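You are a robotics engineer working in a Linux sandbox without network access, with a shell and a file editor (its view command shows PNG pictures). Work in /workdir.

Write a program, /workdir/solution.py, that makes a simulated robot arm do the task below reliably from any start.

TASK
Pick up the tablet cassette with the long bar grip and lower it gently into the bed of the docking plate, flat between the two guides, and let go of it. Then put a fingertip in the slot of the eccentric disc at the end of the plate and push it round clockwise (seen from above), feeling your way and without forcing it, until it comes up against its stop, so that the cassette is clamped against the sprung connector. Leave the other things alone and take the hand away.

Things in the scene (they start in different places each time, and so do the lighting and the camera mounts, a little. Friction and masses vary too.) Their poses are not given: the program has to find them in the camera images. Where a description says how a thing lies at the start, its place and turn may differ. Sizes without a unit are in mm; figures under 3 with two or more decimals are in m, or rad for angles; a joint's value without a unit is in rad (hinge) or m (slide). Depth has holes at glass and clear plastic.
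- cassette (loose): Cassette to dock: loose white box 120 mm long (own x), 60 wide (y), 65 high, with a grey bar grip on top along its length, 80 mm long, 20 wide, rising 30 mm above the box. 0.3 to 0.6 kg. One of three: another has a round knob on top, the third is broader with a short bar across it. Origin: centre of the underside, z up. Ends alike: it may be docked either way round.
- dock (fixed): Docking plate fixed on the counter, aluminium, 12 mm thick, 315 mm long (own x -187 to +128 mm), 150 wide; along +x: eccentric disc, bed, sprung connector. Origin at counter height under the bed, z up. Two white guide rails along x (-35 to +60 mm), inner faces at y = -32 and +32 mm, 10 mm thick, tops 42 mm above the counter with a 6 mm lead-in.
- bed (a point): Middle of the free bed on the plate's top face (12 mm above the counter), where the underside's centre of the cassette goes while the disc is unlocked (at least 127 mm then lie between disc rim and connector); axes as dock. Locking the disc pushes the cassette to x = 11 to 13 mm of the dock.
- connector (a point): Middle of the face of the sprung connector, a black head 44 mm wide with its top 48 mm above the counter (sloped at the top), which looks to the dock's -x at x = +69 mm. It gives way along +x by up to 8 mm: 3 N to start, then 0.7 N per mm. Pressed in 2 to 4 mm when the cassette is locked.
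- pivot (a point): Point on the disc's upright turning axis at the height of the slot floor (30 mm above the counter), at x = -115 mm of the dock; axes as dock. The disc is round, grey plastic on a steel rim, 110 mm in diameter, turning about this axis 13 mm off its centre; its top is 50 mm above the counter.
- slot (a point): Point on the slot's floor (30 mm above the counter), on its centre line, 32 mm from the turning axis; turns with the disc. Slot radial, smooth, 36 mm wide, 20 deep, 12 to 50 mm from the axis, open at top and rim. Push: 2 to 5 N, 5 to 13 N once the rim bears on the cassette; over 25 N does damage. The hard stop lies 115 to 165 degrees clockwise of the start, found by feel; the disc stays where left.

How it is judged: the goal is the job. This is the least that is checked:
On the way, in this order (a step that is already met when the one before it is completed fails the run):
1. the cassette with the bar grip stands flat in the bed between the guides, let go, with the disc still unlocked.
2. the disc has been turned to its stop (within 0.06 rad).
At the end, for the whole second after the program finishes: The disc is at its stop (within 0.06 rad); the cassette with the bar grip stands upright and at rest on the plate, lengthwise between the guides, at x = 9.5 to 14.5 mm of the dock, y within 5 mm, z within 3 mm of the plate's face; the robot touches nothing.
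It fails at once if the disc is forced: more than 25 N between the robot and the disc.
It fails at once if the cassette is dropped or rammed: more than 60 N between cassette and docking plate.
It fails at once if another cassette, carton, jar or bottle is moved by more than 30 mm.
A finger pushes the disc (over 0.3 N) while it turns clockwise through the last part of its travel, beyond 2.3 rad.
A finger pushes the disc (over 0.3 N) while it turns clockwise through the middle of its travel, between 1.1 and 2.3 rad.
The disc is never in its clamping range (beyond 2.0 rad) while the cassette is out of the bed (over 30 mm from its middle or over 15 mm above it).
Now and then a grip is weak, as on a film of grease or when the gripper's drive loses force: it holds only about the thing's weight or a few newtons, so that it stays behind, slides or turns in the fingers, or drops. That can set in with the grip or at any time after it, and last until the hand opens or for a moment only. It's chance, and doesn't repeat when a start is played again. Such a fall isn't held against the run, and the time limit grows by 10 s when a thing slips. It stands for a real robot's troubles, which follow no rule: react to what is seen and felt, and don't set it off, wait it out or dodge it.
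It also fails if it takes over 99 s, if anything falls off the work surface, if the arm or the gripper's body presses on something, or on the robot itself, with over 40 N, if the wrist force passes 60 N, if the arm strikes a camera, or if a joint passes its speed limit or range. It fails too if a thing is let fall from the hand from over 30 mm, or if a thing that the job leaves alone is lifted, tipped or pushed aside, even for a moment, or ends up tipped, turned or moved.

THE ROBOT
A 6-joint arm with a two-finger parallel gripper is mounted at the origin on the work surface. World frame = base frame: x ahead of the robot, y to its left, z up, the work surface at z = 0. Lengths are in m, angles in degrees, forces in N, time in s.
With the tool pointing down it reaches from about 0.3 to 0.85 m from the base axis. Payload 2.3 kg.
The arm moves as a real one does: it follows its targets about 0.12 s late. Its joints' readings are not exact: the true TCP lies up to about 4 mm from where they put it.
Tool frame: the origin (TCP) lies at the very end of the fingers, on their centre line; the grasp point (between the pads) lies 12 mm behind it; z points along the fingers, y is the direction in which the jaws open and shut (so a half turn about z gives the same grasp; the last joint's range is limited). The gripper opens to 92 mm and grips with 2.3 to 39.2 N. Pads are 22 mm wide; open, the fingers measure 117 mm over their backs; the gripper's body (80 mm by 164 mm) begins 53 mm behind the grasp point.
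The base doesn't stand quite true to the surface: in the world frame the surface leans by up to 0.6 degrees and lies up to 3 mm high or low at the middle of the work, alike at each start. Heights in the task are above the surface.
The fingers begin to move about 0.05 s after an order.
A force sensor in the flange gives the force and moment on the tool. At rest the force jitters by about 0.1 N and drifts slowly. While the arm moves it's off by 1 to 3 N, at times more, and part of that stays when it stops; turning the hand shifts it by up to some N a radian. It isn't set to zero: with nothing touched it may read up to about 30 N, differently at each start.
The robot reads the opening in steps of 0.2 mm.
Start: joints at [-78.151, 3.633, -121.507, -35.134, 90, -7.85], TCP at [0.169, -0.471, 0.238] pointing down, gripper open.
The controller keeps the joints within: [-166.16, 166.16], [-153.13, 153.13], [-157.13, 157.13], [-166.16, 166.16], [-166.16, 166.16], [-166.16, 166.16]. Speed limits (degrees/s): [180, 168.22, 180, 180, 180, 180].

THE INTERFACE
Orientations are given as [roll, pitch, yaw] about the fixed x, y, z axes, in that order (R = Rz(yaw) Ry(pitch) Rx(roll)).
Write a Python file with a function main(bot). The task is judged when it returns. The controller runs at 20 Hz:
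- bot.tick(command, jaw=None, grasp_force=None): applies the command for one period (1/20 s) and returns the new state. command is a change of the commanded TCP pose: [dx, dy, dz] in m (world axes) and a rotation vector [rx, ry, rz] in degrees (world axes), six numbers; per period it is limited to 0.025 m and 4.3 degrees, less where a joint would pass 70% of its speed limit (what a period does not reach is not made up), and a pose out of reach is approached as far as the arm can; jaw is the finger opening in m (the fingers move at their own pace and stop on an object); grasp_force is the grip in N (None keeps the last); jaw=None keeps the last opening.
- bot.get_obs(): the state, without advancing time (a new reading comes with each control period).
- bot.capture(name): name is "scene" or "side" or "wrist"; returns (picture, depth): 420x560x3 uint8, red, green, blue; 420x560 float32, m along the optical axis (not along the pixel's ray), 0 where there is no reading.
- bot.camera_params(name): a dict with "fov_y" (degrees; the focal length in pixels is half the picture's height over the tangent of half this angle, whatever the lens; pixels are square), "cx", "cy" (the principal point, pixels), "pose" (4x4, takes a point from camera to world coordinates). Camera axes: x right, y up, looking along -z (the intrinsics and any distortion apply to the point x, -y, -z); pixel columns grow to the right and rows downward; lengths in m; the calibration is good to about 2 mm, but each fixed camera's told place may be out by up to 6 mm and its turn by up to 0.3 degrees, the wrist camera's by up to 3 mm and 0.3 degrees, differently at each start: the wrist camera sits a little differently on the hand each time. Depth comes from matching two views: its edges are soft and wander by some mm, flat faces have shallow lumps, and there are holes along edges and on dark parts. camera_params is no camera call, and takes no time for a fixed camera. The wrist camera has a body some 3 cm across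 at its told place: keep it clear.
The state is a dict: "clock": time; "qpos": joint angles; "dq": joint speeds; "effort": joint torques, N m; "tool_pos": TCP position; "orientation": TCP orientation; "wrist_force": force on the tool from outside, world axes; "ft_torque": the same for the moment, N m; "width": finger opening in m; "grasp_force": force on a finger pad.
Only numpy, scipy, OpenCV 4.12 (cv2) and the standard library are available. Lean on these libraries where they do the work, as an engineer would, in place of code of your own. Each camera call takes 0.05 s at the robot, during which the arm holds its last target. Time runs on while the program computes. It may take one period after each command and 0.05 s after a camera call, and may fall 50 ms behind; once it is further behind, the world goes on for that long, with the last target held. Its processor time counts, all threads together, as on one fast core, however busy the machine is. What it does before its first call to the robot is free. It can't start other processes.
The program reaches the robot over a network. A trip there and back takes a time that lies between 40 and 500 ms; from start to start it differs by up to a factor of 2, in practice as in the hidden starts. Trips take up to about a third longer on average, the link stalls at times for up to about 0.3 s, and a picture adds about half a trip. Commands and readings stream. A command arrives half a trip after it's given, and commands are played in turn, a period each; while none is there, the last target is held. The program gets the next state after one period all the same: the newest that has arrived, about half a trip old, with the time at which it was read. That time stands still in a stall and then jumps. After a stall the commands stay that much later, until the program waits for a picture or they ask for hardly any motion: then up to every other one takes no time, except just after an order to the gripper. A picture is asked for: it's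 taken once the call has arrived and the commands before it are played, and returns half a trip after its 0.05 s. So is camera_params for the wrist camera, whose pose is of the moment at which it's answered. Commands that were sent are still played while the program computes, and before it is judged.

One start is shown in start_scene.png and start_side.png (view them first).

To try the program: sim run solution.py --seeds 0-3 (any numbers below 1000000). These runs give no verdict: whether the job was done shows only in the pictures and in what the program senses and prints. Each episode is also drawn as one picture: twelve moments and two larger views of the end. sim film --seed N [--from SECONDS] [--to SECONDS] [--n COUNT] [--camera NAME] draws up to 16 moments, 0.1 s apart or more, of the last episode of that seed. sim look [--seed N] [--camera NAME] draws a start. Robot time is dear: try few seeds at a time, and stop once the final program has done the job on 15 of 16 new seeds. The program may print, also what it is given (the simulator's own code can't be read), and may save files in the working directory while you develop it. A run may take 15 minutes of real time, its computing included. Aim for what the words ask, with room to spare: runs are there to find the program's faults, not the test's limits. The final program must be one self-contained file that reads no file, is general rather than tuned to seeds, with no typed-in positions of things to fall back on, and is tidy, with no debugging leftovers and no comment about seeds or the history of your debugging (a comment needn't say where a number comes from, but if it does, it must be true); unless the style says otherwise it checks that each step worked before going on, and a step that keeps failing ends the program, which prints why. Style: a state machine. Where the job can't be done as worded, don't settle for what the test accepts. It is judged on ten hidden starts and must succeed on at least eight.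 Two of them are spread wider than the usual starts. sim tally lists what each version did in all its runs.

View /workdir/start_scene.png

View /workdir/start_side.png

```bash
cd /workdir; ls -la; sim --help; sim run --help; sim film --help; sim look --help; nproc; python3 -c "import cv2,scipy,numpy;print(cv2.__version__,scipy.__version__,numpy.__version__)"; python3 -c "import matplotlib"
```

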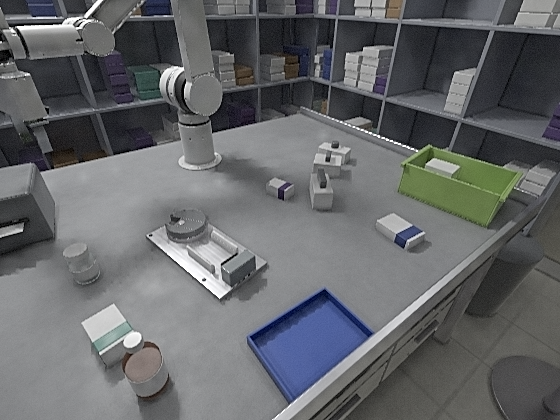

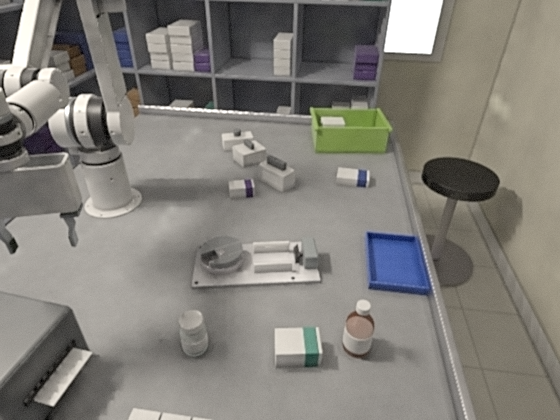

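```text
total 704
drwxr-xr-x  3 agent agent   4096 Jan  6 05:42 .
drwxr-xr-x 23 root  root    4096 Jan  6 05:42 ..
drwxr-xr-x  2 agent agent   4096 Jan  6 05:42 pics
-rw-r--r--  1 agent agent 371646 Jan  1  1970 start_scene.png
-rw-r--r--  1 agent agent 332257 Jan  1  1970 start_side.png
usage: sim [-h] {run,look,film,tally} ...

positional arguments:
  {run,look,film,tally}

options:
  -h, --help            show this help message and exit
usage: sim run [-h] [--seeds SEEDS] [--film] program

positional arguments:
  program

options:
  -h, --help     show this help message and exit
  --seeds SEEDS
  --film
usage: sim film [-h] [--seed SEED] [--from START] [--to STOP] [--n N]
                [--camera CAMERA]

options:
  -h, --help       show this help message and exit
  --seed SEED
  --from START
  --to STOP
  --n N
  --camera CAMERA
usage: sim look [-h] [--seed SEED] [--camera CAMERA]

options:
  -h, --help       show this help message and exit
  --seed SEED
  --camera CAMERA
4
4.12.0 1.16.1 2.3.5
Traceback (most recent call last):
  File "<string>", line 1, in <module>
    import matplotlib
ModuleNotFoundError: No module named 'matplotlib'
```

```bash
cd /workdir; for s in 1 2 3 4 5 6; do sim look --seed $s; done; sim look --seed 1 --camera wrist; ls pics; sim tally
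```

```text
picture: /workdir/pics/look_1.png
picture: /workdir/pics/look_2.png
picture: /workdir/pics/look_3.png
picture: /workdir/pics/look_4.png
picture: /workdir/pics/look_5.png
picture: /workdir/pics/look_6.png
picture: /workdir/pics/look_7.png
look_1.png
look_2.png
look_3.png
look_4.png
look_5.png
look_6.png
look_7.png
no runs yet
```

```bash
cd /workdir; python3 -c "
import cv2,numpy as np
I=[cv2.imread(f'pics/look_{i}.png') for i in range(1,8)]
print([i.shape for i in I])
cv2.imwrite('m.png',np.vstack([np.hstack(I[0:3]),np.hstack(I[3:6])]))"
```

View /workdir/m.png

View /workdir/pics/look_7.png

```text
[(420, 560, 3), (420, 560, 3), (420, 560, 3), (420, 560, 3), (420, 560, 3), (420, 560, 3), (420, 560, 3)]
```

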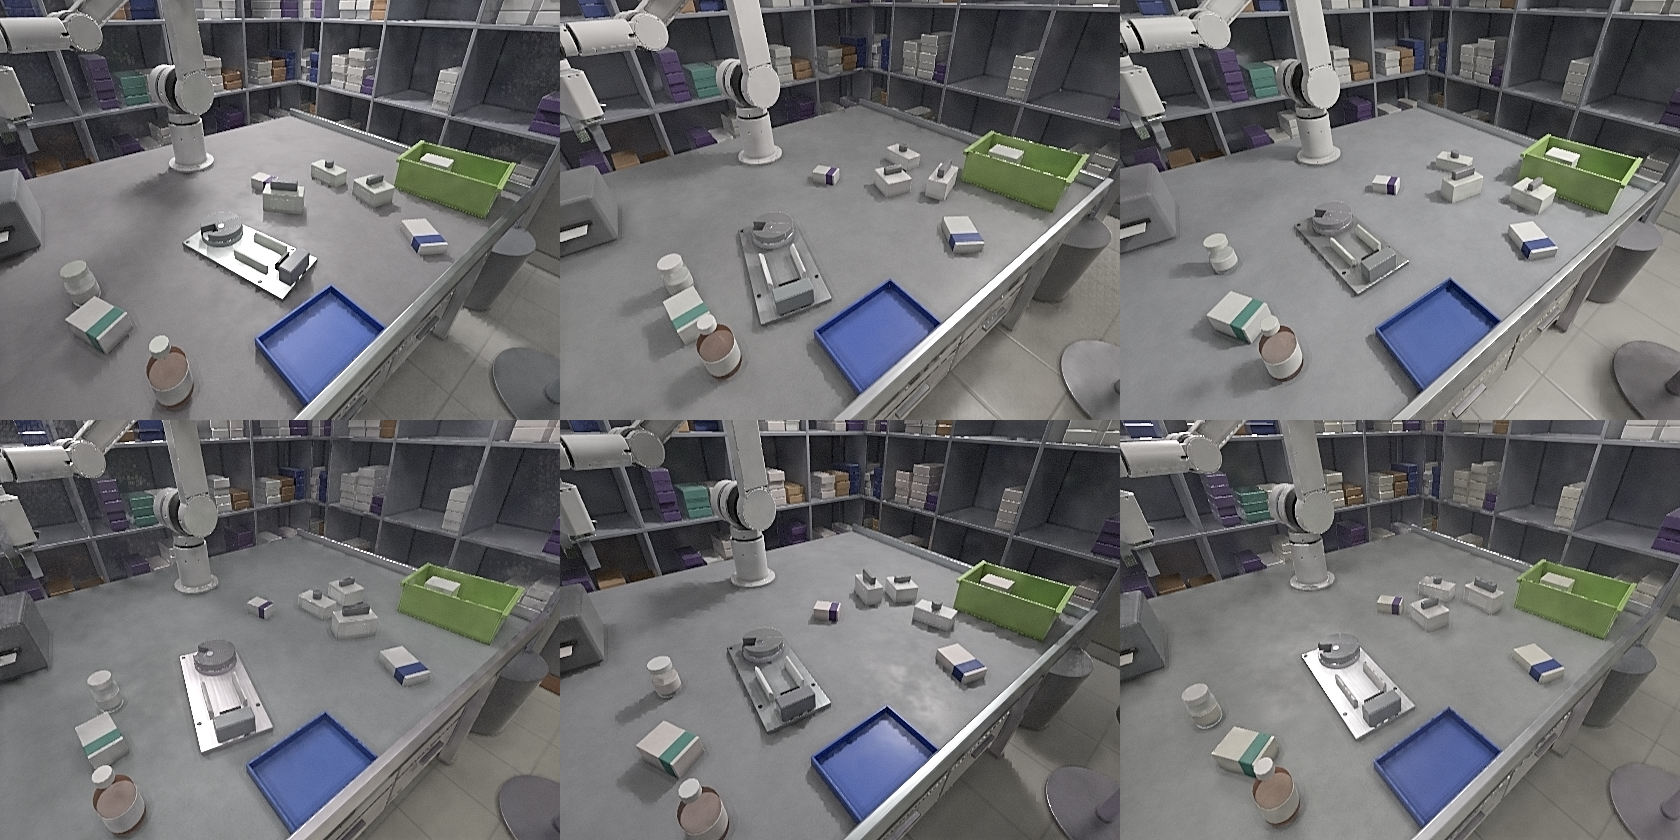

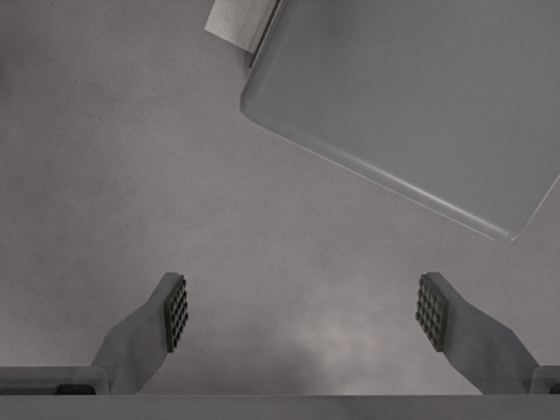

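```bash
cd /workdir; mkdir -p data; cat > probe.py <<'E'
import numpy as np, pickle, time, os
from scipy.spatial.transform import Rotation as Ro
def main(bot):
    D={}
    o=bot.get_obs(); print(o)
    def snap(k,n):
        t=bot.get_obs()['clock']
        im,d=bot.capture(n); p=bot.camera_params(n); o=bot.get_obs()
        D[k]=(im,d,p,o); print(k,t,o['clock'],o['tool_pos'],o['orientation'],o['qpos'])
    for n in ('scene','side','wrist'): snap(n,n); print(D[n][2])
    P=np.array(o['tool_pos']); R=Ro.from_euler('xyz',o['orientation'],degrees=True)
    log=[]
    def go(p,yaw,T):
        nonlocal P,R
        R1=Ro.from_euler('xyz',[180,0,yaw],degrees=True)
        rv=(R1*R.inv()).as_rotvec(degrees=True); dp=np.array(p)-P
        n=int(T*20); s=np.linspace(0,1,n+1); s=3*s**2-2*s**3
        for ds in np.diff(s):
            o=bot.tick(list(dp*ds)+list(rv*ds)); P=P+dp*ds; log.append((P.copy(),o))
        R=R1
        for i in range(12): log.append((P.copy(),bot.tick([0]*6)))
    y0=o['orientation'][2]
    go([.169,-.471,.30],y0,.6)
    go([.42,-.1,.28],y0+70,2); snap('w1','wrist')
    go([.42,-.1,.16],y0+70,1); snap('w2','wrist')
    go([.40,.25,.28],y0+90,2); snap('w3','wrist'); snap('scene2','scene'); snap('side2','side')
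    for i in range(20): log.append((P.copy(),bot.tick([0]*6,jaw=0.0)))
    snap('w4','wrist')
    D['log']=log
    k=len(os.listdir('data'))
    pickle.dump(D,open(f'data/p{k}.pkl','wb'))
E
sim run probe.py --seeds 1
```

```text
seed 1: ran (12.45 s)
  peaks (forces smoothed over 0.04 s; joint_speed as a share of its limit): {'wrist_N': 0.7, 'joint_speed': 0.25}
  printed:
    {'clock': 0.0, 'qpos': array([ -78.15117759,    3.66222848, -121.55524481,  -35.09743934,
             90.00048442,   -7.84946517]), 'dq': array([-0.00832506,  0.00772919, -0.04242709, -0.02518614,  0.03719216,
            0.02831402]), 'effort': array([ -0.07744606, -15.52583758,  13.7374312 ,  -3.72720763,
             0.02243719,   0.03244863]), 'tool_pos': array([ 0.16844183, -0.47022305,  0.23766685]), 'orientation': array([-1.79983127e+02,  1.18843121e-01, -7.03016954e+01]), 'wrist_force': array([  1.66651882, -11.0475457 ,  -4.95637888]), 'ft_torque': array([ 0.0309054 , -0.00102744,  0.01950961]), 'grasp_force': 0.0, 'width': 0.09184}
    scene 0.0 0.1417 [ 0.1684419  -0.47022314  0.23766613] [-1.79983143e+02  1.18956487e-01 -7.03015954e+01] [ -78.1511579     3.66234419 -121.55518934  -35.09738952   90.00045241
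       -7.84954548]
    {'fov_y': 69.87361781857716, 'cx': 280.51282783190186, 'cy': 207.07265446836314, 'pose': array([[ 0.63915679, -0.43264981,  0.63584018,  1.05891797],
           [ 0.76895602,  0.34487508, -0.53830086, -0.43128244],
           [ 0.01361033,  0.83299179,  0.55311793,  0.51134328],
           [ 0.        ,  0.        ,  0.        ,  1.        ]])}
    side 0.1417 0.3333 [ 0.16844068 -0.47022318  0.23766737] [-1.79983212e+02  1.18843616e-01 -7.03017567e+01] [ -78.15127389    3.6621373  -121.55523914  -35.0973536    90.00040001
       -7.84950015]
    {'fov_y': 57.05715317431376, 'cx': 280.6748872239997, 'cy': 200.94166063307233, 'pose': array([[ 0.99139712, -0.0582456 ,  0.11721433,  0.66149465],
           [ 0.12991101,  0.54711091, -0.82691764, -0.92704871],
           [-0.01596492,  0.8350312 ,  0.54997093,  0.67730454],
           [ 0.        ,  0.        ,  0.        ,  1.        ]])}
    wrist 0.3333 0.6083 [ 0.16844202 -0.47022329  0.23766729] [-1.79983076e+02  1.18807194e-01 -7.03016948e+01] [ -78.15118621    3.66221731 -121.55518505  -35.09739704   90.00053972
       -7.84947443]
    {'fov_y': 53.74626257227487, 'cx': 278.40892884782113, 'cy': 215.84208045504718, 'pose': array([[-9.41863627e-01,  3.21858438e-01,  9.64367889e-02,
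             2.04073061e-01],
           [-3.35993975e-01, -9.03066735e-01, -2.67541624e-01,
            -5.39468292e-01],
           [ 9.78327037e-04, -2.84389904e-01,  9.58708207e-01,
             3.89101678e-01],
           [ 0.00000000e+00,  0.00000000e+00,  0.00000000e+00,
             1.00000000e+00]])}
    w1 4.4083 4.6917 [ 0.42005681 -0.10045402  0.28076913] [ 1.79982094e+02 -1.09628618e-01 -2.96991274e-01] [ -22.56110691  -11.68351815 -126.69669154  -25.12141308   90.02496459
      -22.26407492]
    w2 6.2917 6.575 [ 0.42025543 -0.10050811  0.16107554] [ 1.79972685e+02 -1.50932040e-01 -2.97072192e-01] [ -22.5611737     4.90566703 -139.96708508  -55.02278088   90.03190569
      -22.26402375]
    w3 9.175 9.45 [0.40015588 0.24930208 0.28075238] [ 1.79979843e+02 -1.09995310e-01  1.96731531e+01] [  23.60684193   -4.88078394 -121.14562342  -26.37319284   89.97234451
        3.93368206]
    scene2 9.45 9.6417 [0.40015186 0.24938365 0.28076929] [ 1.79979944e+02 -1.11661418e-01  1.96825357e+01] [  23.61622532   -4.87612992 -121.13932489  -26.37321745   89.97233098
        3.93368255]
    side2 9.6417 9.825 [0.40009669 0.24949407 0.28078525] [ 1.79979977e+02 -1.13470739e-01  1.96975687e+01] [  23.63140819   -4.8760911  -121.13743171  -26.37317036   89.97223987
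        3.93383221]
    w4 10.825 11.1083 [0.40010016 0.24950363 0.28079558] [ 1.79980229e+02 -1.14634062e-01  1.96985339e+01] [  23.63223111   -4.87600816 -121.13615997  -26.37315948   89.97241157
        3.93368978]
seed 1 drawn, picture: /workdir/pics/film_1_1.png
1 run
```

```bash
cd /workdir; cat > viz.py <<'E'
import numpy as np, cv2, pickle
def cloud(d,p):
    f=210/np.tan(np.radians(p['fov_y'])/2)
    v,u=np.mgrid[:420,:560]
    c=np.stack([(u-p['cx'])/f*d,-(v-p['cy'])/f*d,-d],-1)
    return c@p['pose'][:3,:3].T+p['pose'][:3,3]
def hcol(z,ok,lo=-.01,hi=.11):
    c=cv2.applyColorMap(np.clip((z-lo)/(hi-lo)*255,0,255).astype(np.uint8),cv2.COLORMAP_TURBO); c[~ok]=0; return c
def pair(e):
    im,d,p=e[:3]; return np.hstack([im[...,::-1],hcol(cloud(d,p)[...,2],d>0)])
E
python3 -c "
from viz import *
D=pickle.load(open('data/p0.pkl','rb'))
cv2.imwrite('m.png',np.vstack([np.hstack([pair(D[a]),pair(D[b])]) for a,b in (('scene','side'),('w1','w2'),('w3','w4'))]))
for P,o in D['log'][::3]: print(o['clock'],np.round((o['tool_pos']-P)*1000,1),np.round(o['wrist_force'],2),o['width'],o['grasp_force'])
"
```

View /workdir/m.png

```text
0.6583 [-0.   0.  -1.2] [  1.87 -11.14  -5.17] 0.09184 0.0
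0.8083 [ -0.2   0.3 -16.1] [  1.73 -11.19  -4.76] 0.09184 0.0
0.9583 [ -0.6   1.7 -32.2] [  2.18 -10.51  -6.49] 0.09184 0.0
1.1083 [ -0.4   0.3 -28.2] [  1.   -10.37  -5.78] 0.09184 0.0
1.2583 [-0.2 -0.9 -9.3] [  1.87 -10.01  -5.11] 0.09184 0.0
1.4083 [-0.  -1.7  2.4] [  1.96 -10.93  -4.45] 0.09184 0.0
1.5583 [-0.2 -0.7  1.1] [  1.46 -11.04  -4.71] 0.09184 0.0
1.7083 [-0.  -0.5  0.5] [  1.94 -10.95  -5.03] 0.09184 0.0
1.8583 [-0.4 -1.2  0.5] [  1.85 -10.9   -4.77] 0.09184 0.0
2.0083 [ -6.8 -10.8   1. ] [  2.04 -11.36  -5.23] 0.09184 0.0
2.1583 [-16.4 -25.    1.1] [  1.71 -11.14  -5.69] 0.09184 0.0
2.3083 [-24.3 -36.    1.9] [  2.55 -10.89  -4.21] 0.09184 0.0
2.4583 [-30.3 -45.1   3.1] [  1.81 -10.91  -5.19] 0.09184 0.0
2.6083 [-34.8 -52.1   4. ] [ 2.25 -9.66 -3.54] 0.09184 0.0
2.7583 [-37.6 -56.1   4.3] [  2.07 -10.08  -2.77] 0.09184 0.0
2.9 [-40.3 -59.8   4.7] [ 2.51 -8.28 -5.05] 0.09184 0.0
3.0583 [-38.1 -56.4   4.7] [ 3.19 -9.09 -5.68] 0.09184 0.0
3.2083 [-36.1 -52.2   3.9] [ 5.47 -7.61 -7.52] 0.09184 0.0
3.3583 [-32.1 -45.7   3.8] [ 2.18 -6.38 -5.17] 0.09184 0.0
3.5083 [-26.9 -36.3   2. ] [ 2.51 -5.35 -4.74] 0.09184 0.0
3.6583 [-19.1 -24.8   1.3] [ 3.54 -5.13 -6.16] 0.09184 0.0
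3.8083 [ -9.6 -10.5   0.4] [ 3.69 -4.71 -5.24] 0.09184 0.0
3.9583 [-2.  -0.9  0.2] [ 3.36 -4.2  -5.45] 0.09184 0.0
4.1083 [-0.5 -0.3  0.6] [ 3.97 -4.3  -5.2 ] 0.09184 0.0
4.2583 [-0.3 -0.3  0.9] [ 3.44 -4.79 -5.28] 0.09184 0.0
4.4083 [-0.1 -0.4  1. ] [ 3.05 -4.51 -4.84] 0.09184 0.0
4.8417 [ 0.1 -0.4  8.1] [ 3.3  -4.61 -5.47] 0.09184 0.0
4.9917 [ 1.8 -1.1 26. ] [ 3.16 -5.14 -3.98] 0.09184 0.0
5.1417 [ 1.4 -1.  35.9] [ 4.4  -4.8  -3.65] 0.09184 0.0
5.2917 [ 1.  -0.8 38.8] [ 3.05 -5.22 -4.59] 0.09184 0.0
5.4417 [ 0.7 -0.7 35.2] [ 4.24 -4.63 -4.67] 0.09184 0.0
5.5917 [ 0.1 -0.4 24.5] [ 3.98 -3.77 -5.14] 0.09184 0.0
5.7417 [-0.6 -0.2  7.7] [ 3.53 -3.95 -4.9 ] 0.09184 0.0
5.8917 [-1.1  0.  -1.2] [ 3.37 -4.32 -5.59] 0.09184 0.0
6.0417 [ 0.2 -0.5  0.9] [ 3.71 -4.76 -4.69] 0.09184 0.0
6.1917 [ 0.4 -0.6  1.7] [ 3.74 -4.42 -5.32] 0.09184 0.0
6.625 [ 0.3 -1.1  0.8] [ 3.94 -3.86 -4.81] 0.09184 0.0
6.775 [  0.8 -10.3  -2.4] [ 3.96 -4.33 -4.8 ] 0.09184 0.0
6.925 [  1.6 -24.3  -7.6] [ 3.48 -4.62 -5.35] 0.09184 0.0
7.075 [  2.  -34.8 -11.2] [ 3.6  -4.79 -4.17] 0.09184 0.0
7.225 [  2.7 -43.1 -13.5] [ 3.68 -5.64 -6.17] 0.09184 0.0
7.375 [  1.9 -49.1 -16.6] [ 2.88 -4.88 -4.93] 0.09184 0.0
7.525 [  2.1 -53.  -17.7] [ 2.74 -4.94 -5.62] 0.09184 0.0
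7.6667 [  2.4 -56.6 -18.7] [ 3.27 -6.04 -5.11] 0.09184 0.0
7.825 [  2.2 -53.5 -17.4] [ 2.29 -2.15 -3.27] 0.09184 0.0
7.975 [  2.  -50.  -16.1] [ 3.84 -2.96 -4.26] 0.09184 0.0
8.125 [  1.7 -44.  -13.4] [ 4.27 -3.29 -5.  ] 0.09184 0.0
8.275 [  1.1 -35.4 -10.4] [ 2.21 -3.16 -4.7 ] 0.09184 0.0
8.425 [  0.5 -24.5  -6.8] [ 2.98 -3.16 -4.91] 0.09184 0.0
8.575 [ -0.1 -11.1  -2.3] [ 3.26 -2.81 -5.46] 0.09184 0.0
8.725 [-0.  -1.8  0.5] [ 3.06 -2.6  -5.2 ] 0.09184 0.0
8.875 [-0.2 -0.8  0.5] [ 2.8  -2.95 -4.81] 0.09184 0.0
9.025 [-0.2 -0.8  0.4] [ 2.99 -2.8  -4.99] 0.09184 0.0
9.175 [-0.  -0.8  0.7] [ 3.09 -3.08 -4.81] 0.09184 0.0
9.975 [ 0.1 -0.5  0.8] [ 2.81 -2.59 -4.8 ] 0.09167600000000001 0.0
10.125 [ 0.1 -0.5  0.8] [ 2.69 -2.61 -4.38] 0.076588 0.0
10.275 [ 0.1 -0.5  0.8] [ 2.74 -2.77 -5.21] 0.057072 0.0
10.425 [ 0.1 -0.5  0.8] [ 2.8  -2.59 -4.58] 0.037556 0.0
10.575 [ 0.1 -0.5  0.8] [ 2.54 -2.98 -4.65] 0.017876 0.0
10.725 [ 0.1 -0.5  0.8] [ 2.74 -3.01 -5.09] 0.00164 0.0
```

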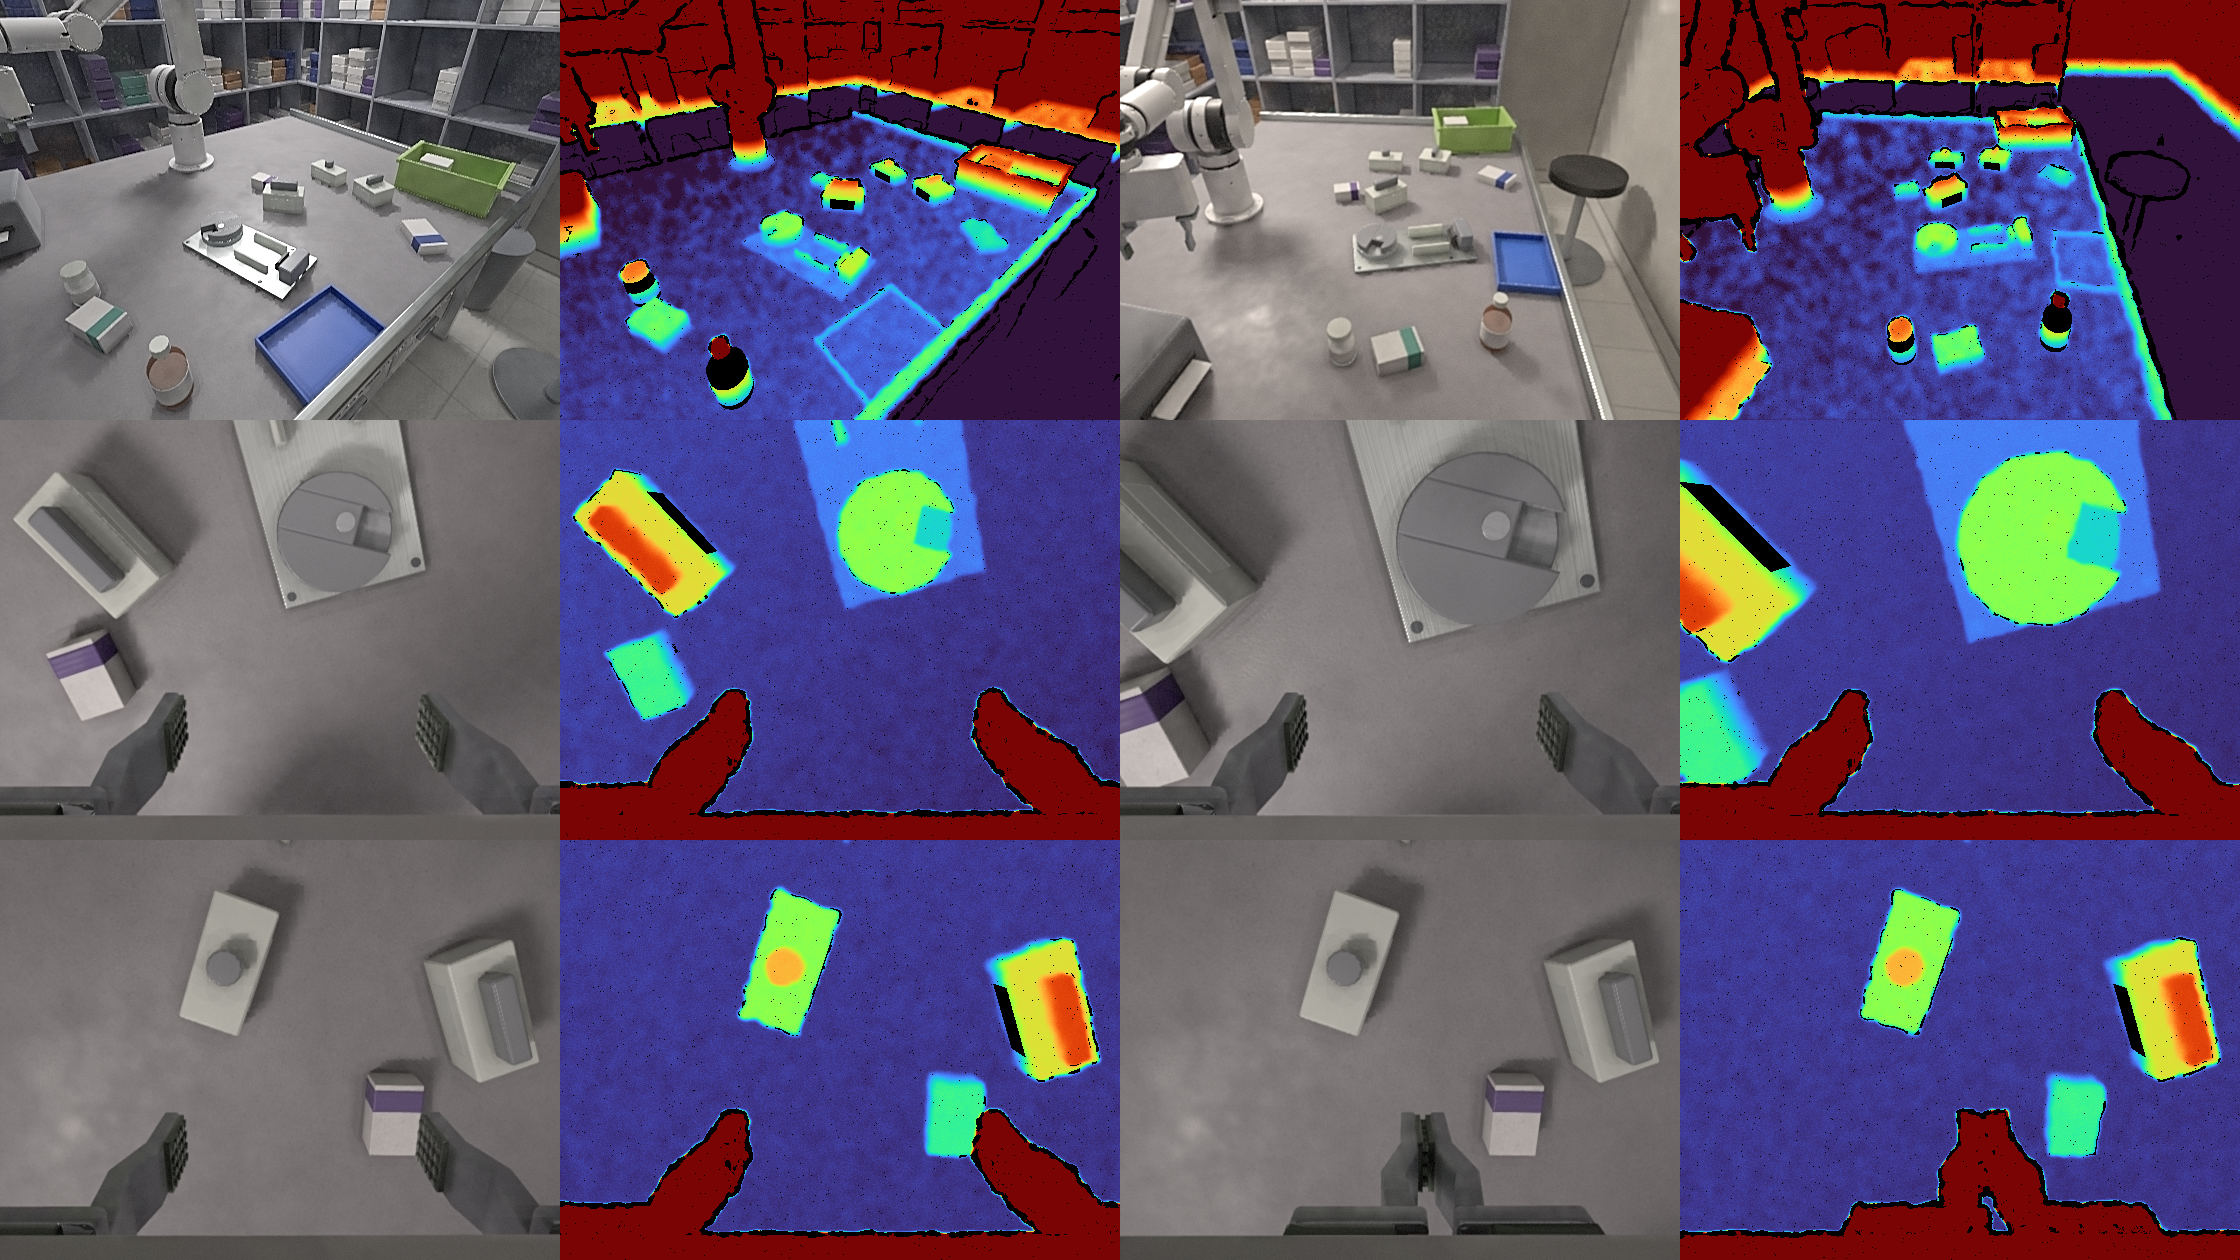

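```bash
cd /workdir; cat >> viz.py <<'E'
from scipy.spatial.transform import Rotation as Ro
def ortho(P,ok,x0,x1,y0,y1,res,col=None,lo=-.01,hi=.11):
    p=P[ok]; W=int((x1-x0)/res);H=int((y1-y0)/res)
    u=((p[:,0]-x0)/res).astype(int); v=((y1-p[:,1])/res).astype(int)
    m=(u>=0)&(u<W)&(v>=0)&(v<H)
    o=np.argsort(p[m,2]); Z=np.full((H,W),-1.); Z[v[m][o],u[m][o]]=p[m,2][o]
    return hcol(Z,Z>-1,lo,hi)
E
python3 -c "
from viz import *
D=pickle.load(open('data/p0.pkl','rb'))
ims=[]
for k in ('scene','side'):
    P=cloud(*D[k][1:3]); ok=(D[k][1]>0)&(P[...,2]<.2)
    ims.append(cv2.resize(ortho(P,ok,0.1,1,-.6,.7,.004),None,fx=3,fy=3,interpolation=0))
cv2.imwrite('m.png',np.hstack(ims))
ims=[]
for k in ('w4','w3'):
    im,d,p,o=D[k]; P=cloud(d,p); R=Ro.from_euler('xyz',o['orientation'],degrees=True).as_matrix()
    T=(P-o['tool_pos'])@R
    print(R.T@(p['pose'][:3,3]-o['tool_pos']), R.T@p['pose'][:3,:3])
    ok=(d>0)&(T[...,2]<.01)
    for z in np.arange(0.004,-.05,-.003):
        m=ok&(abs(T[...,2]-z)<.0015)&(abs(T[...,0])<.03)
        if m.sum()>3: print(k,round(z,3),m.sum(),np.round(np.percentile(T[m][:,1],[1,99])*1e3,1),np.round(np.percentile(T[m][:,0],[5,50,95])*1e3,1))
    ims.append(np.hstack([cv2.resize(im[250:,:,::-1],None,fx=3,fy=3)]))
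cv2.imwrite('m2.png',np.vstack(ims+[cv2.resize(D['w2'][0][:240,:,::-1],None,fx=3,fy=3)]))
for k in ('w1','w2','w3'):
    P=cloud(*D[k][1:3]); m=(D[k][1]>0)&(abs(P[...,2])<.007); q=P[m]; A=np.c_[q[:,:2]-q[:,:2].mean(0),np.ones(len(q))]; c=np.linalg.lstsq(A,q[:,2],rcond=None)[0]; print(k,c,np.std(A@c-q[:,2]),q.mean(0))
"
```

View /workdir/m.png

View /workdir/m2.png

```text
[ 0.07688892 -0.01025019 -0.15159247] [[-1.14308609e-03  9.59296206e-01  2.82399509e-01]
 [ 9.99998538e-01  1.45563375e-03 -8.96954512e-04]
 [-1.27151532e-03  2.82398071e-01 -9.59296468e-01]]
w4 0.004 25 [-13.4  10.3] [-12.3   5.2   6.5]
w4 0.001 29 [-13.5   9.4] [-22.1   6.7   7.9]
w4 -0.002 52 [-16.9  13. ] [-27.    7.6   9.1]
w4 -0.005 89 [-16.8   9.7] [-10.5   8.8  10. ]
w4 -0.008 127 [-9.1 12.5] [-5.2  9.1 10.4]
w4 -0.011 156 [-14.5  10.5] [-13.1   9.3  10.3]
w4 -0.014 193 [-16.5   8.4] [-15.9   9.2  10.4]
w4 -0.017 209 [-13.4   8.9] [-14.7   9.3  10.3]
w4 -0.02 285 [-12.9   9.9] [-13.4   8.8  10.3]
w4 -0.023 555 [-9.1 11.9] [-8.7  3.9 10. ]
w4 -0.026 432 [-11.2  11.1] [-7.8  4.6 10. ]
w4 -0.029 288 [-16.3  13.4] [-9.   7.5 10.2]
w4 -0.032 370 [-13.1  26.4] [-7.6  8.6 10.6]
w4 -0.035 516 [-15.4  13.4] [-8.4  8.  10.3]
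w4 -0.038 566 [-27.6  15.3] [-7.1  7.  10.1]
w4 -0.041 561 [-25.1  14.5] [-5.7  8.9 10.2]
w4 -0.044 435 [-14.9  50.3] [-4.7  9.2 10.2]
w4 -0.047 351 [-91.1  50.3] [-1.7  9.5 10.3]
[ 0.07688886 -0.01025074 -0.15158963] [[-1.14221824e-03  9.59294589e-01  2.82405006e-01]
 [ 9.99998540e-01  1.45454705e-03 -8.96310395e-04]
 [-1.27059708e-03  2.82403570e-01 -9.59294850e-01]]
w3 0.004 37 [-70.4  80.3] [-18.9  -5.4   6.6]
w3 0.001 77 [-72.   80.7] [-24.5  -5.1   7.4]
w3 -0.002 103 [-71.2  74.5] [-17.3   0.8   9. ]
w3 -0.005 208 [-55.5  60.2] [-12.1   4.2   9.8]
w3 -0.008 291 [-61.9  61.7] [-9.2  5.4 10.1]
w3 -0.011 369 [-57.4  61.3] [-9.8  5.9 10.2]
w3 -0.014 437 [-61.4  66.1] [-9.9  5.3 10.2]
w3 -0.017 409 [-59.6  62.3] [-12.2   6.5  10.1]
w3 -0.02 460 [-61.4  63.3] [-11.6   5.2   9.9]
w3 -0.023 768 [-56.6  56.4] [-9.5  2.3  9.6]
w3 -0.026 768 [-60.   61.1] [-10.3   2.9   9.8]
w3 -0.029 577 [-84.   60.7] [-11.    3.2  10. ]
w3 -0.032 801 [-63.7  57.4] [-10.6   2.6   9.8]
w3 -0.035 919 [-62.3  59.7] [-9.3  2.3  9.6]
w3 -0.038 1016 [-61.7  61.3] [-8.9  2.   9.8]
w3 -0.041 1072 [-60.   60.7] [-8.3  3.  10. ]
w3 -0.044 1012 [-62.6  58.8] [-8.3  3.3  9.9]
w3 -0.047 688 [-64.5  60.2] [-7.7  5.4  9.8]
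w1 [ 0.00515876  0.00509853 -0.00355832] 0.0014697346610402914 [ 0.38102786 -0.10190672 -0.00355832]
w2 [ 0.00533199  0.00521739 -0.00350921] 0.001781664417512196 [ 0.40969078 -0.10501382 -0.00350921]
w3 [ 0.00195252  0.00122245 -0.00366736] 0.0012051227512128312 [ 0.37097292  0.265445   -0.00366736]
```

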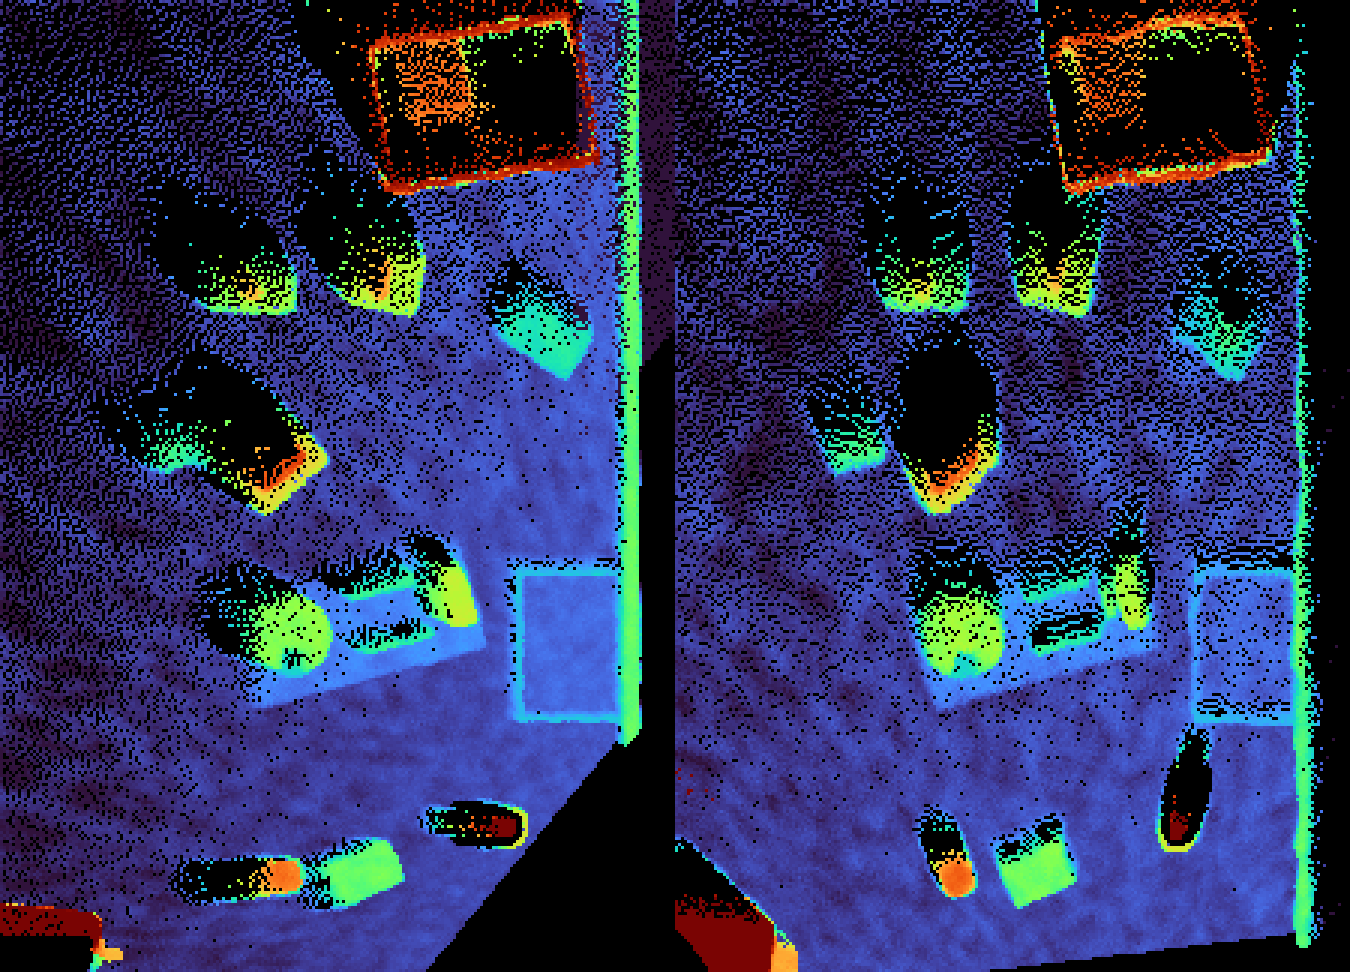

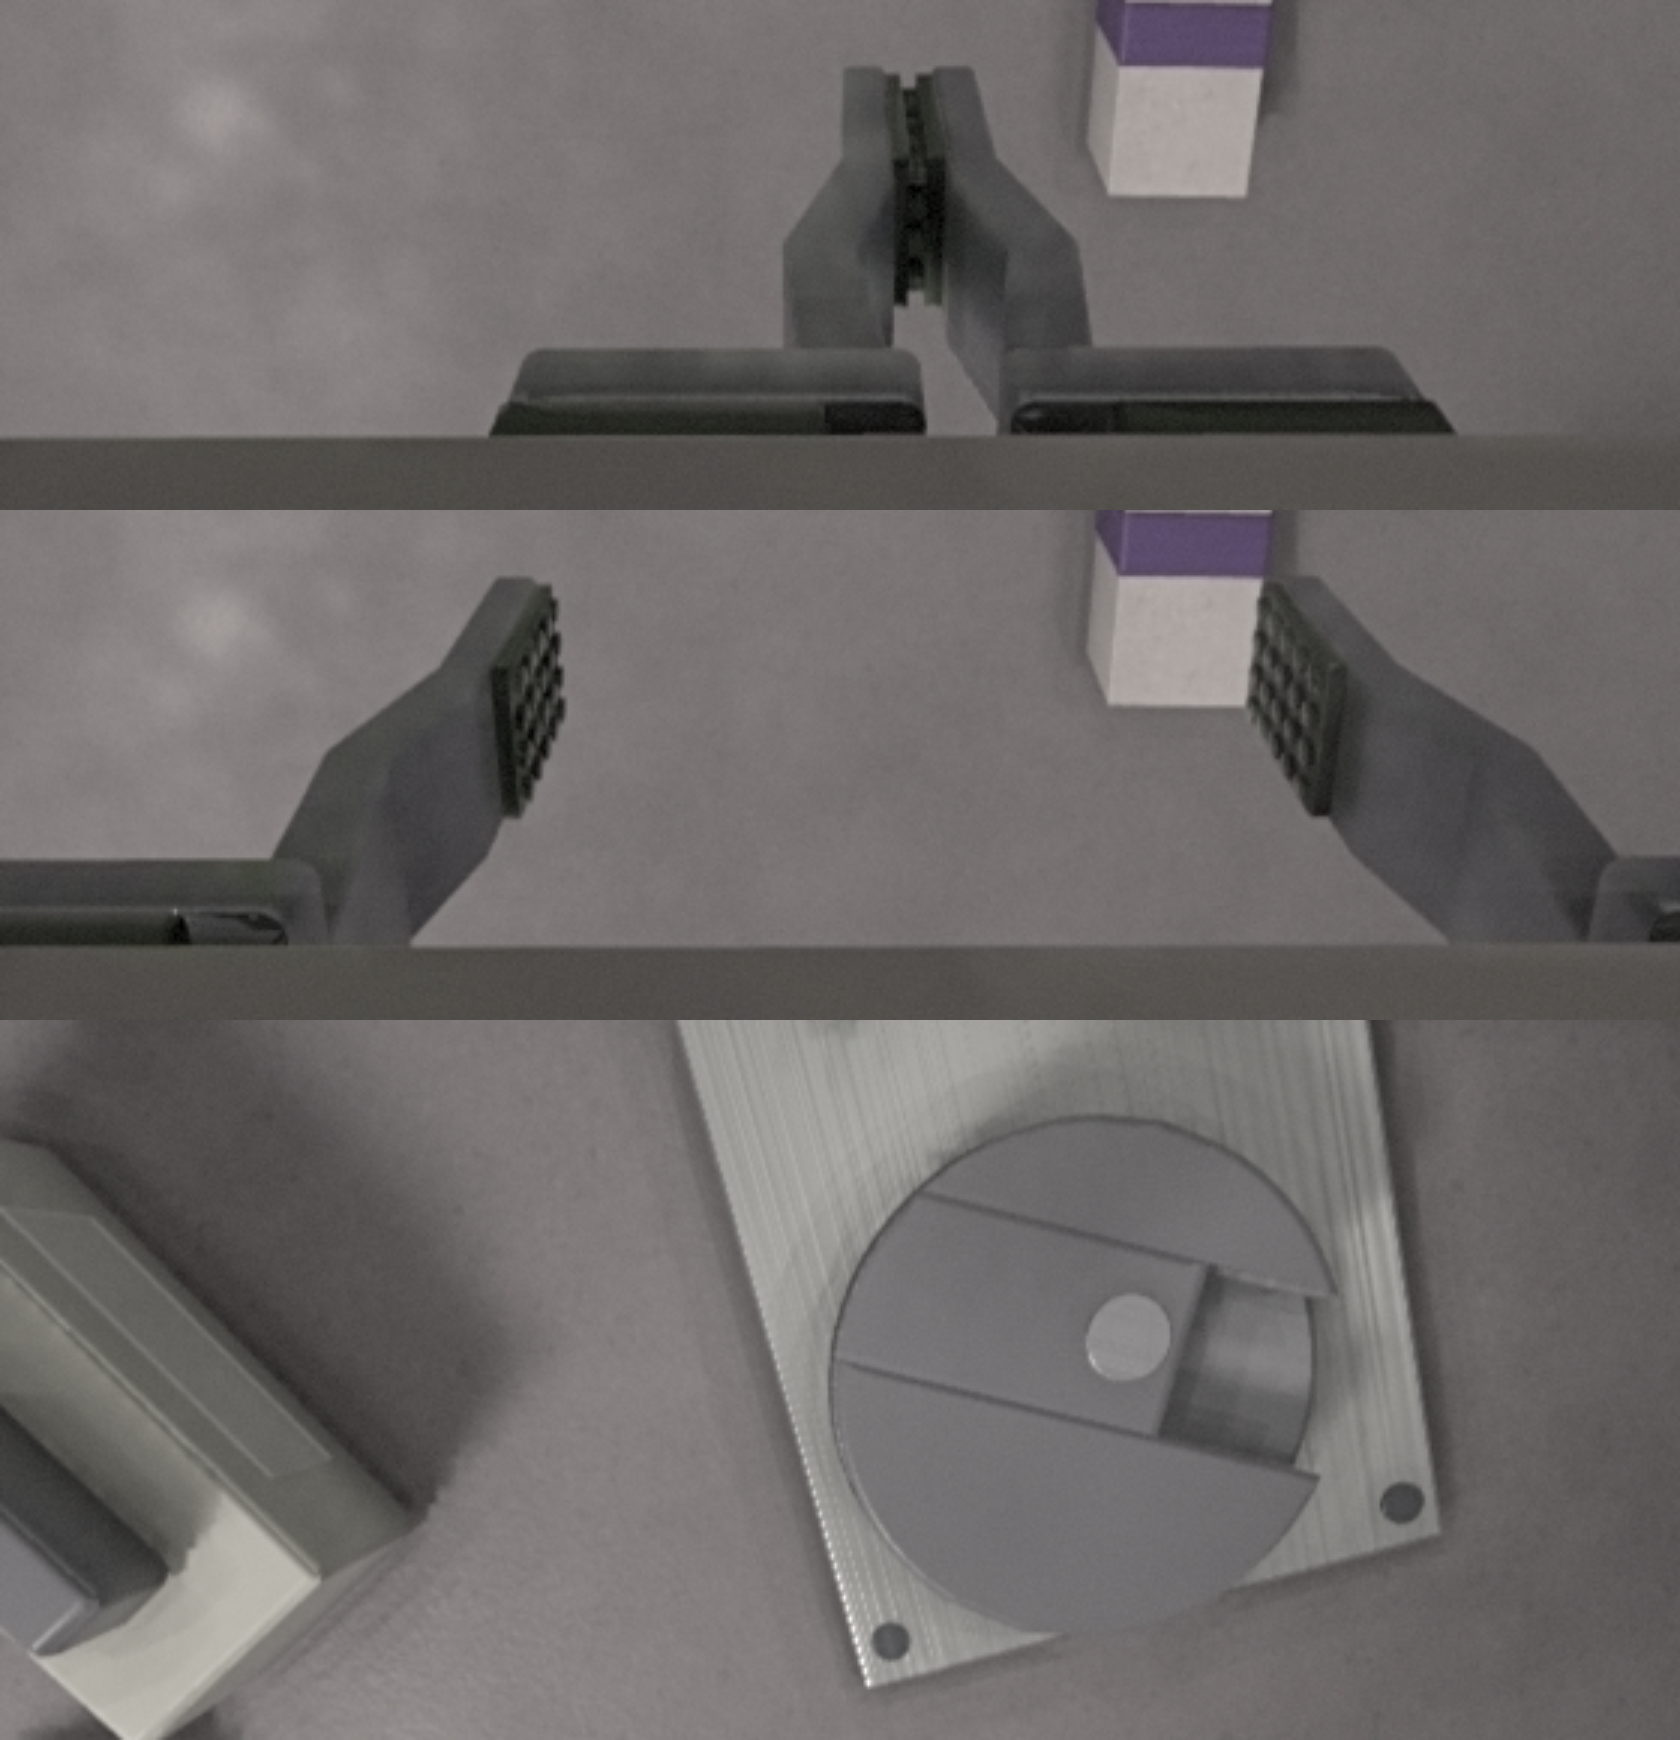

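```bash
cd /workdir; cat > per.py <<'E'
import cv2, numpy as np
from scipy.optimize import least_squares
from scipy.spatial.transform import Rotation

def pose_of(xyz, yaw=0.0):
    T = np.eye(4); T[:3,:3] = Rotation.from_euler("z", yaw).as_matrix(); T[:3,3] = xyz
    return T
def apply(T, p): return np.asarray(p) @ T[:3,:3].T + T[:3,3]
def yaw_of(T): return np.arctan2(T[1,0], T[0,0])
def rect(p, x0, x1, y0, y1):
    dx = np.abs(p[...,0]-(x0+x1)/2)-(x1-x0)/2
    dy = np.abs(p[...,1]-(y0+y1)/2)-(y1-y0)/2
    return np.hypot(np.maximum(dx,0),np.maximum(dy,0))+np.minimum(np.maximum(dx,dy),0)
def circle(p, x, y, r): return np.hypot(p[...,0]-x,p[...,1]-y)-r
def plate(p): return rect(p,-.187,.128,-.075,.075)
def rails(p): return np.minimum(rect(p,-.035,.06,.032,.042),rect(p,-.035,.06,-.042,-.032))
def box(p): return rect(p,-.06,.06,-.03,.03)
def bar(p): return rect(p,-.04,.04,-.01,.01)
DOCK_LEVELS=[(0,.007,lambda p:(plate(p)>.004)&(plate(p)<.025)),
 (.012,.006,lambda p:(plate(p)<0)&(p[...,0]<.06)&(rails(p)>.004)&(circle(p,-.115,0,.06)>0)),
 (.038,.015,lambda p:rails(p)<.001),
 (.05,.008,lambda p:circle(p,-.115,0,.045)<0)]
CASSETTE_LEVELS=[(.065,.010,lambda p:(box(p)<0)&(bar(p)>.004)),(.092,.012,lambda p:bar(p)<0),
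 (.0,.055,lambda p:(box(p)>.008)&(box(p)<.025))]
CELL=.004
def fit_plane(pts, bands):
    A=np.c_[pts[:,:2],np.ones(len(pts))]; c=np.array([0,0,0.])
    for b in bands:
        m=np.abs(A@c-pts[:,2])<b
        c=np.linalg.lstsq(A[m],pts[m,2],rcond=None)[0]
    return c
class HeightMap:
    def __init__(s,pts):
        s.origin=pts[:,:2].min(0)
        ij=np.round((pts[:,:2]-s.origin)/CELL).astype(int)
        z=np.full(ij.max(0)+1,-1,np.float32)
        np.maximum.at(z,(ij[:,0],ij[:,1]),pts[:,2].astype(np.float32))
        s.z=z; s.known=z>-1
    def search(s,levels,radius,yaws,count=1):
        n=int(radius/CELL); g=np.stack(np.mgrid[-n:n+1,-n:n+1],-1)*CELL
        votes=[(s.known*(1.5*np.exp(-((s.z-h)/tol)**4)-.5)).astype(np.float32) for h,tol,_ in levels]
        best=np.full(s.z.shape,-9,np.float32); arg=np.zeros(s.z.shape)
        for yaw in yaws:
            c,sn=np.cos(yaw),np.sin(yaw); p=g@np.array([[c,-sn],[sn,c]])
            sc=0
            for v,(_,_,reg) in zip(votes,levels):
                k=reg(p).astype(np.float32)
                sc=sc+cv2.filter2D(v,-1,k/k.sum(),borderType=cv2.BORDER_CONSTANT)/len(levels)
            arg[sc>best]=yaw; best=np.maximum(best,sc)
        out=[]
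        for _ in range(count):
            i,j=np.unravel_index(best.argmax(),best.shape)
            out.append((float(best[i,j]),s.origin+np.array([i,j])*CELL,arg[i,j]))
            cv2.circle(best,(int(j),int(i)),int(.07/CELL),-9,-1)
        return out
def survey(clouds):
    out=[]
    for P in clouds:
        r=np.hypot(P[:,0],P[:,1]); P=P[(r>.2)&(r<.95)&(P[:,0]>0)&(P[:,2]>-.03)&(P[:,2]<.25)]
        c=fit_plane(P[::10],(.02,.01,.006,.005)); P[:,2]-=P[:,:2]@c[:2]+c[2]; out.append(P)
    return HeightMap(np.vstack(out))
E
cat > t1.py <<'E'
from viz import *; from per import *; import time
D=pickle.load(open('data/p0.pkl','rb'))
t=time.process_time()
H=survey([cloud(*D[k][1:3])[D[k][1]>0] for k in ('scene','side')]); print(H.z.shape,time.process_time()-t)
print(H.search(DOCK_LEVELS,.23,np.radians(np.arange(0,360,8)),3),time.process_time()-t)
print(H.search(CASSETTE_LEVELS,.1,np.radians(np.arange(0,180,10)),5),time.process_time()-t)
for k in ('wrist','w1','w2','w3'):
    im,d,p,o=D[k];R=Ro.from_euler('xyz',o['orientation'],degrees=True).as_matrix(); print(R.T@(p['pose'][:3,3]-o['tool_pos']),(R.T@p['pose'][:3,:3])[:,2])
E
python3 t1.py
```

```text
(238, 396) 0.07247834400000008
[(0.7030521631240845, array([ 0.60403984, -0.1209635 ]), np.float64(0.2792526803190927)), (0.3386717140674591, array([ 0.56403984, -0.0649635 ]), np.float64(0.6981317007977318)), (0.31236809492111206, array([ 0.59203984, -0.1889635 ]), np.float64(5.8643062867009474))] 0.901006331
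[(0.6486130952835083, array([0.47603984, 0.0710365 ]), np.float64(0.6981317007977318)), (0.3228272795677185, array([ 0.47603984, -0.4849635 ]), np.float64(1.5707963267948966)), (0.21890932321548462, array([0.77603984, 0.4710365 ]), np.float64(0.17453292519943295)), (0.19674332439899445, array([0.64003984, 0.6470365 ]), np.float64(0.0)), (0.1462906002998352, array([0.70803984, 0.4630365 ]), np.float64(0.0))] 1.1274324820000001
[ 0.0768887  -0.01025047 -0.15159113] [ 2.82402360e-01 -8.97150837e-04 -9.59295628e-01]
[ 0.07688745 -0.01025109 -0.15158926] [ 2.82405113e-01 -8.93907767e-04 -9.59294821e-01]
[ 0.07688845 -0.01025154 -0.15161112] [ 2.82366229e-01 -9.10865668e-04 -9.59306251e-01]
[ 0.07688886 -0.01025074 -0.15158963] [ 2.82405006e-01 -8.96310395e-04 -9.59294850e-01]
```

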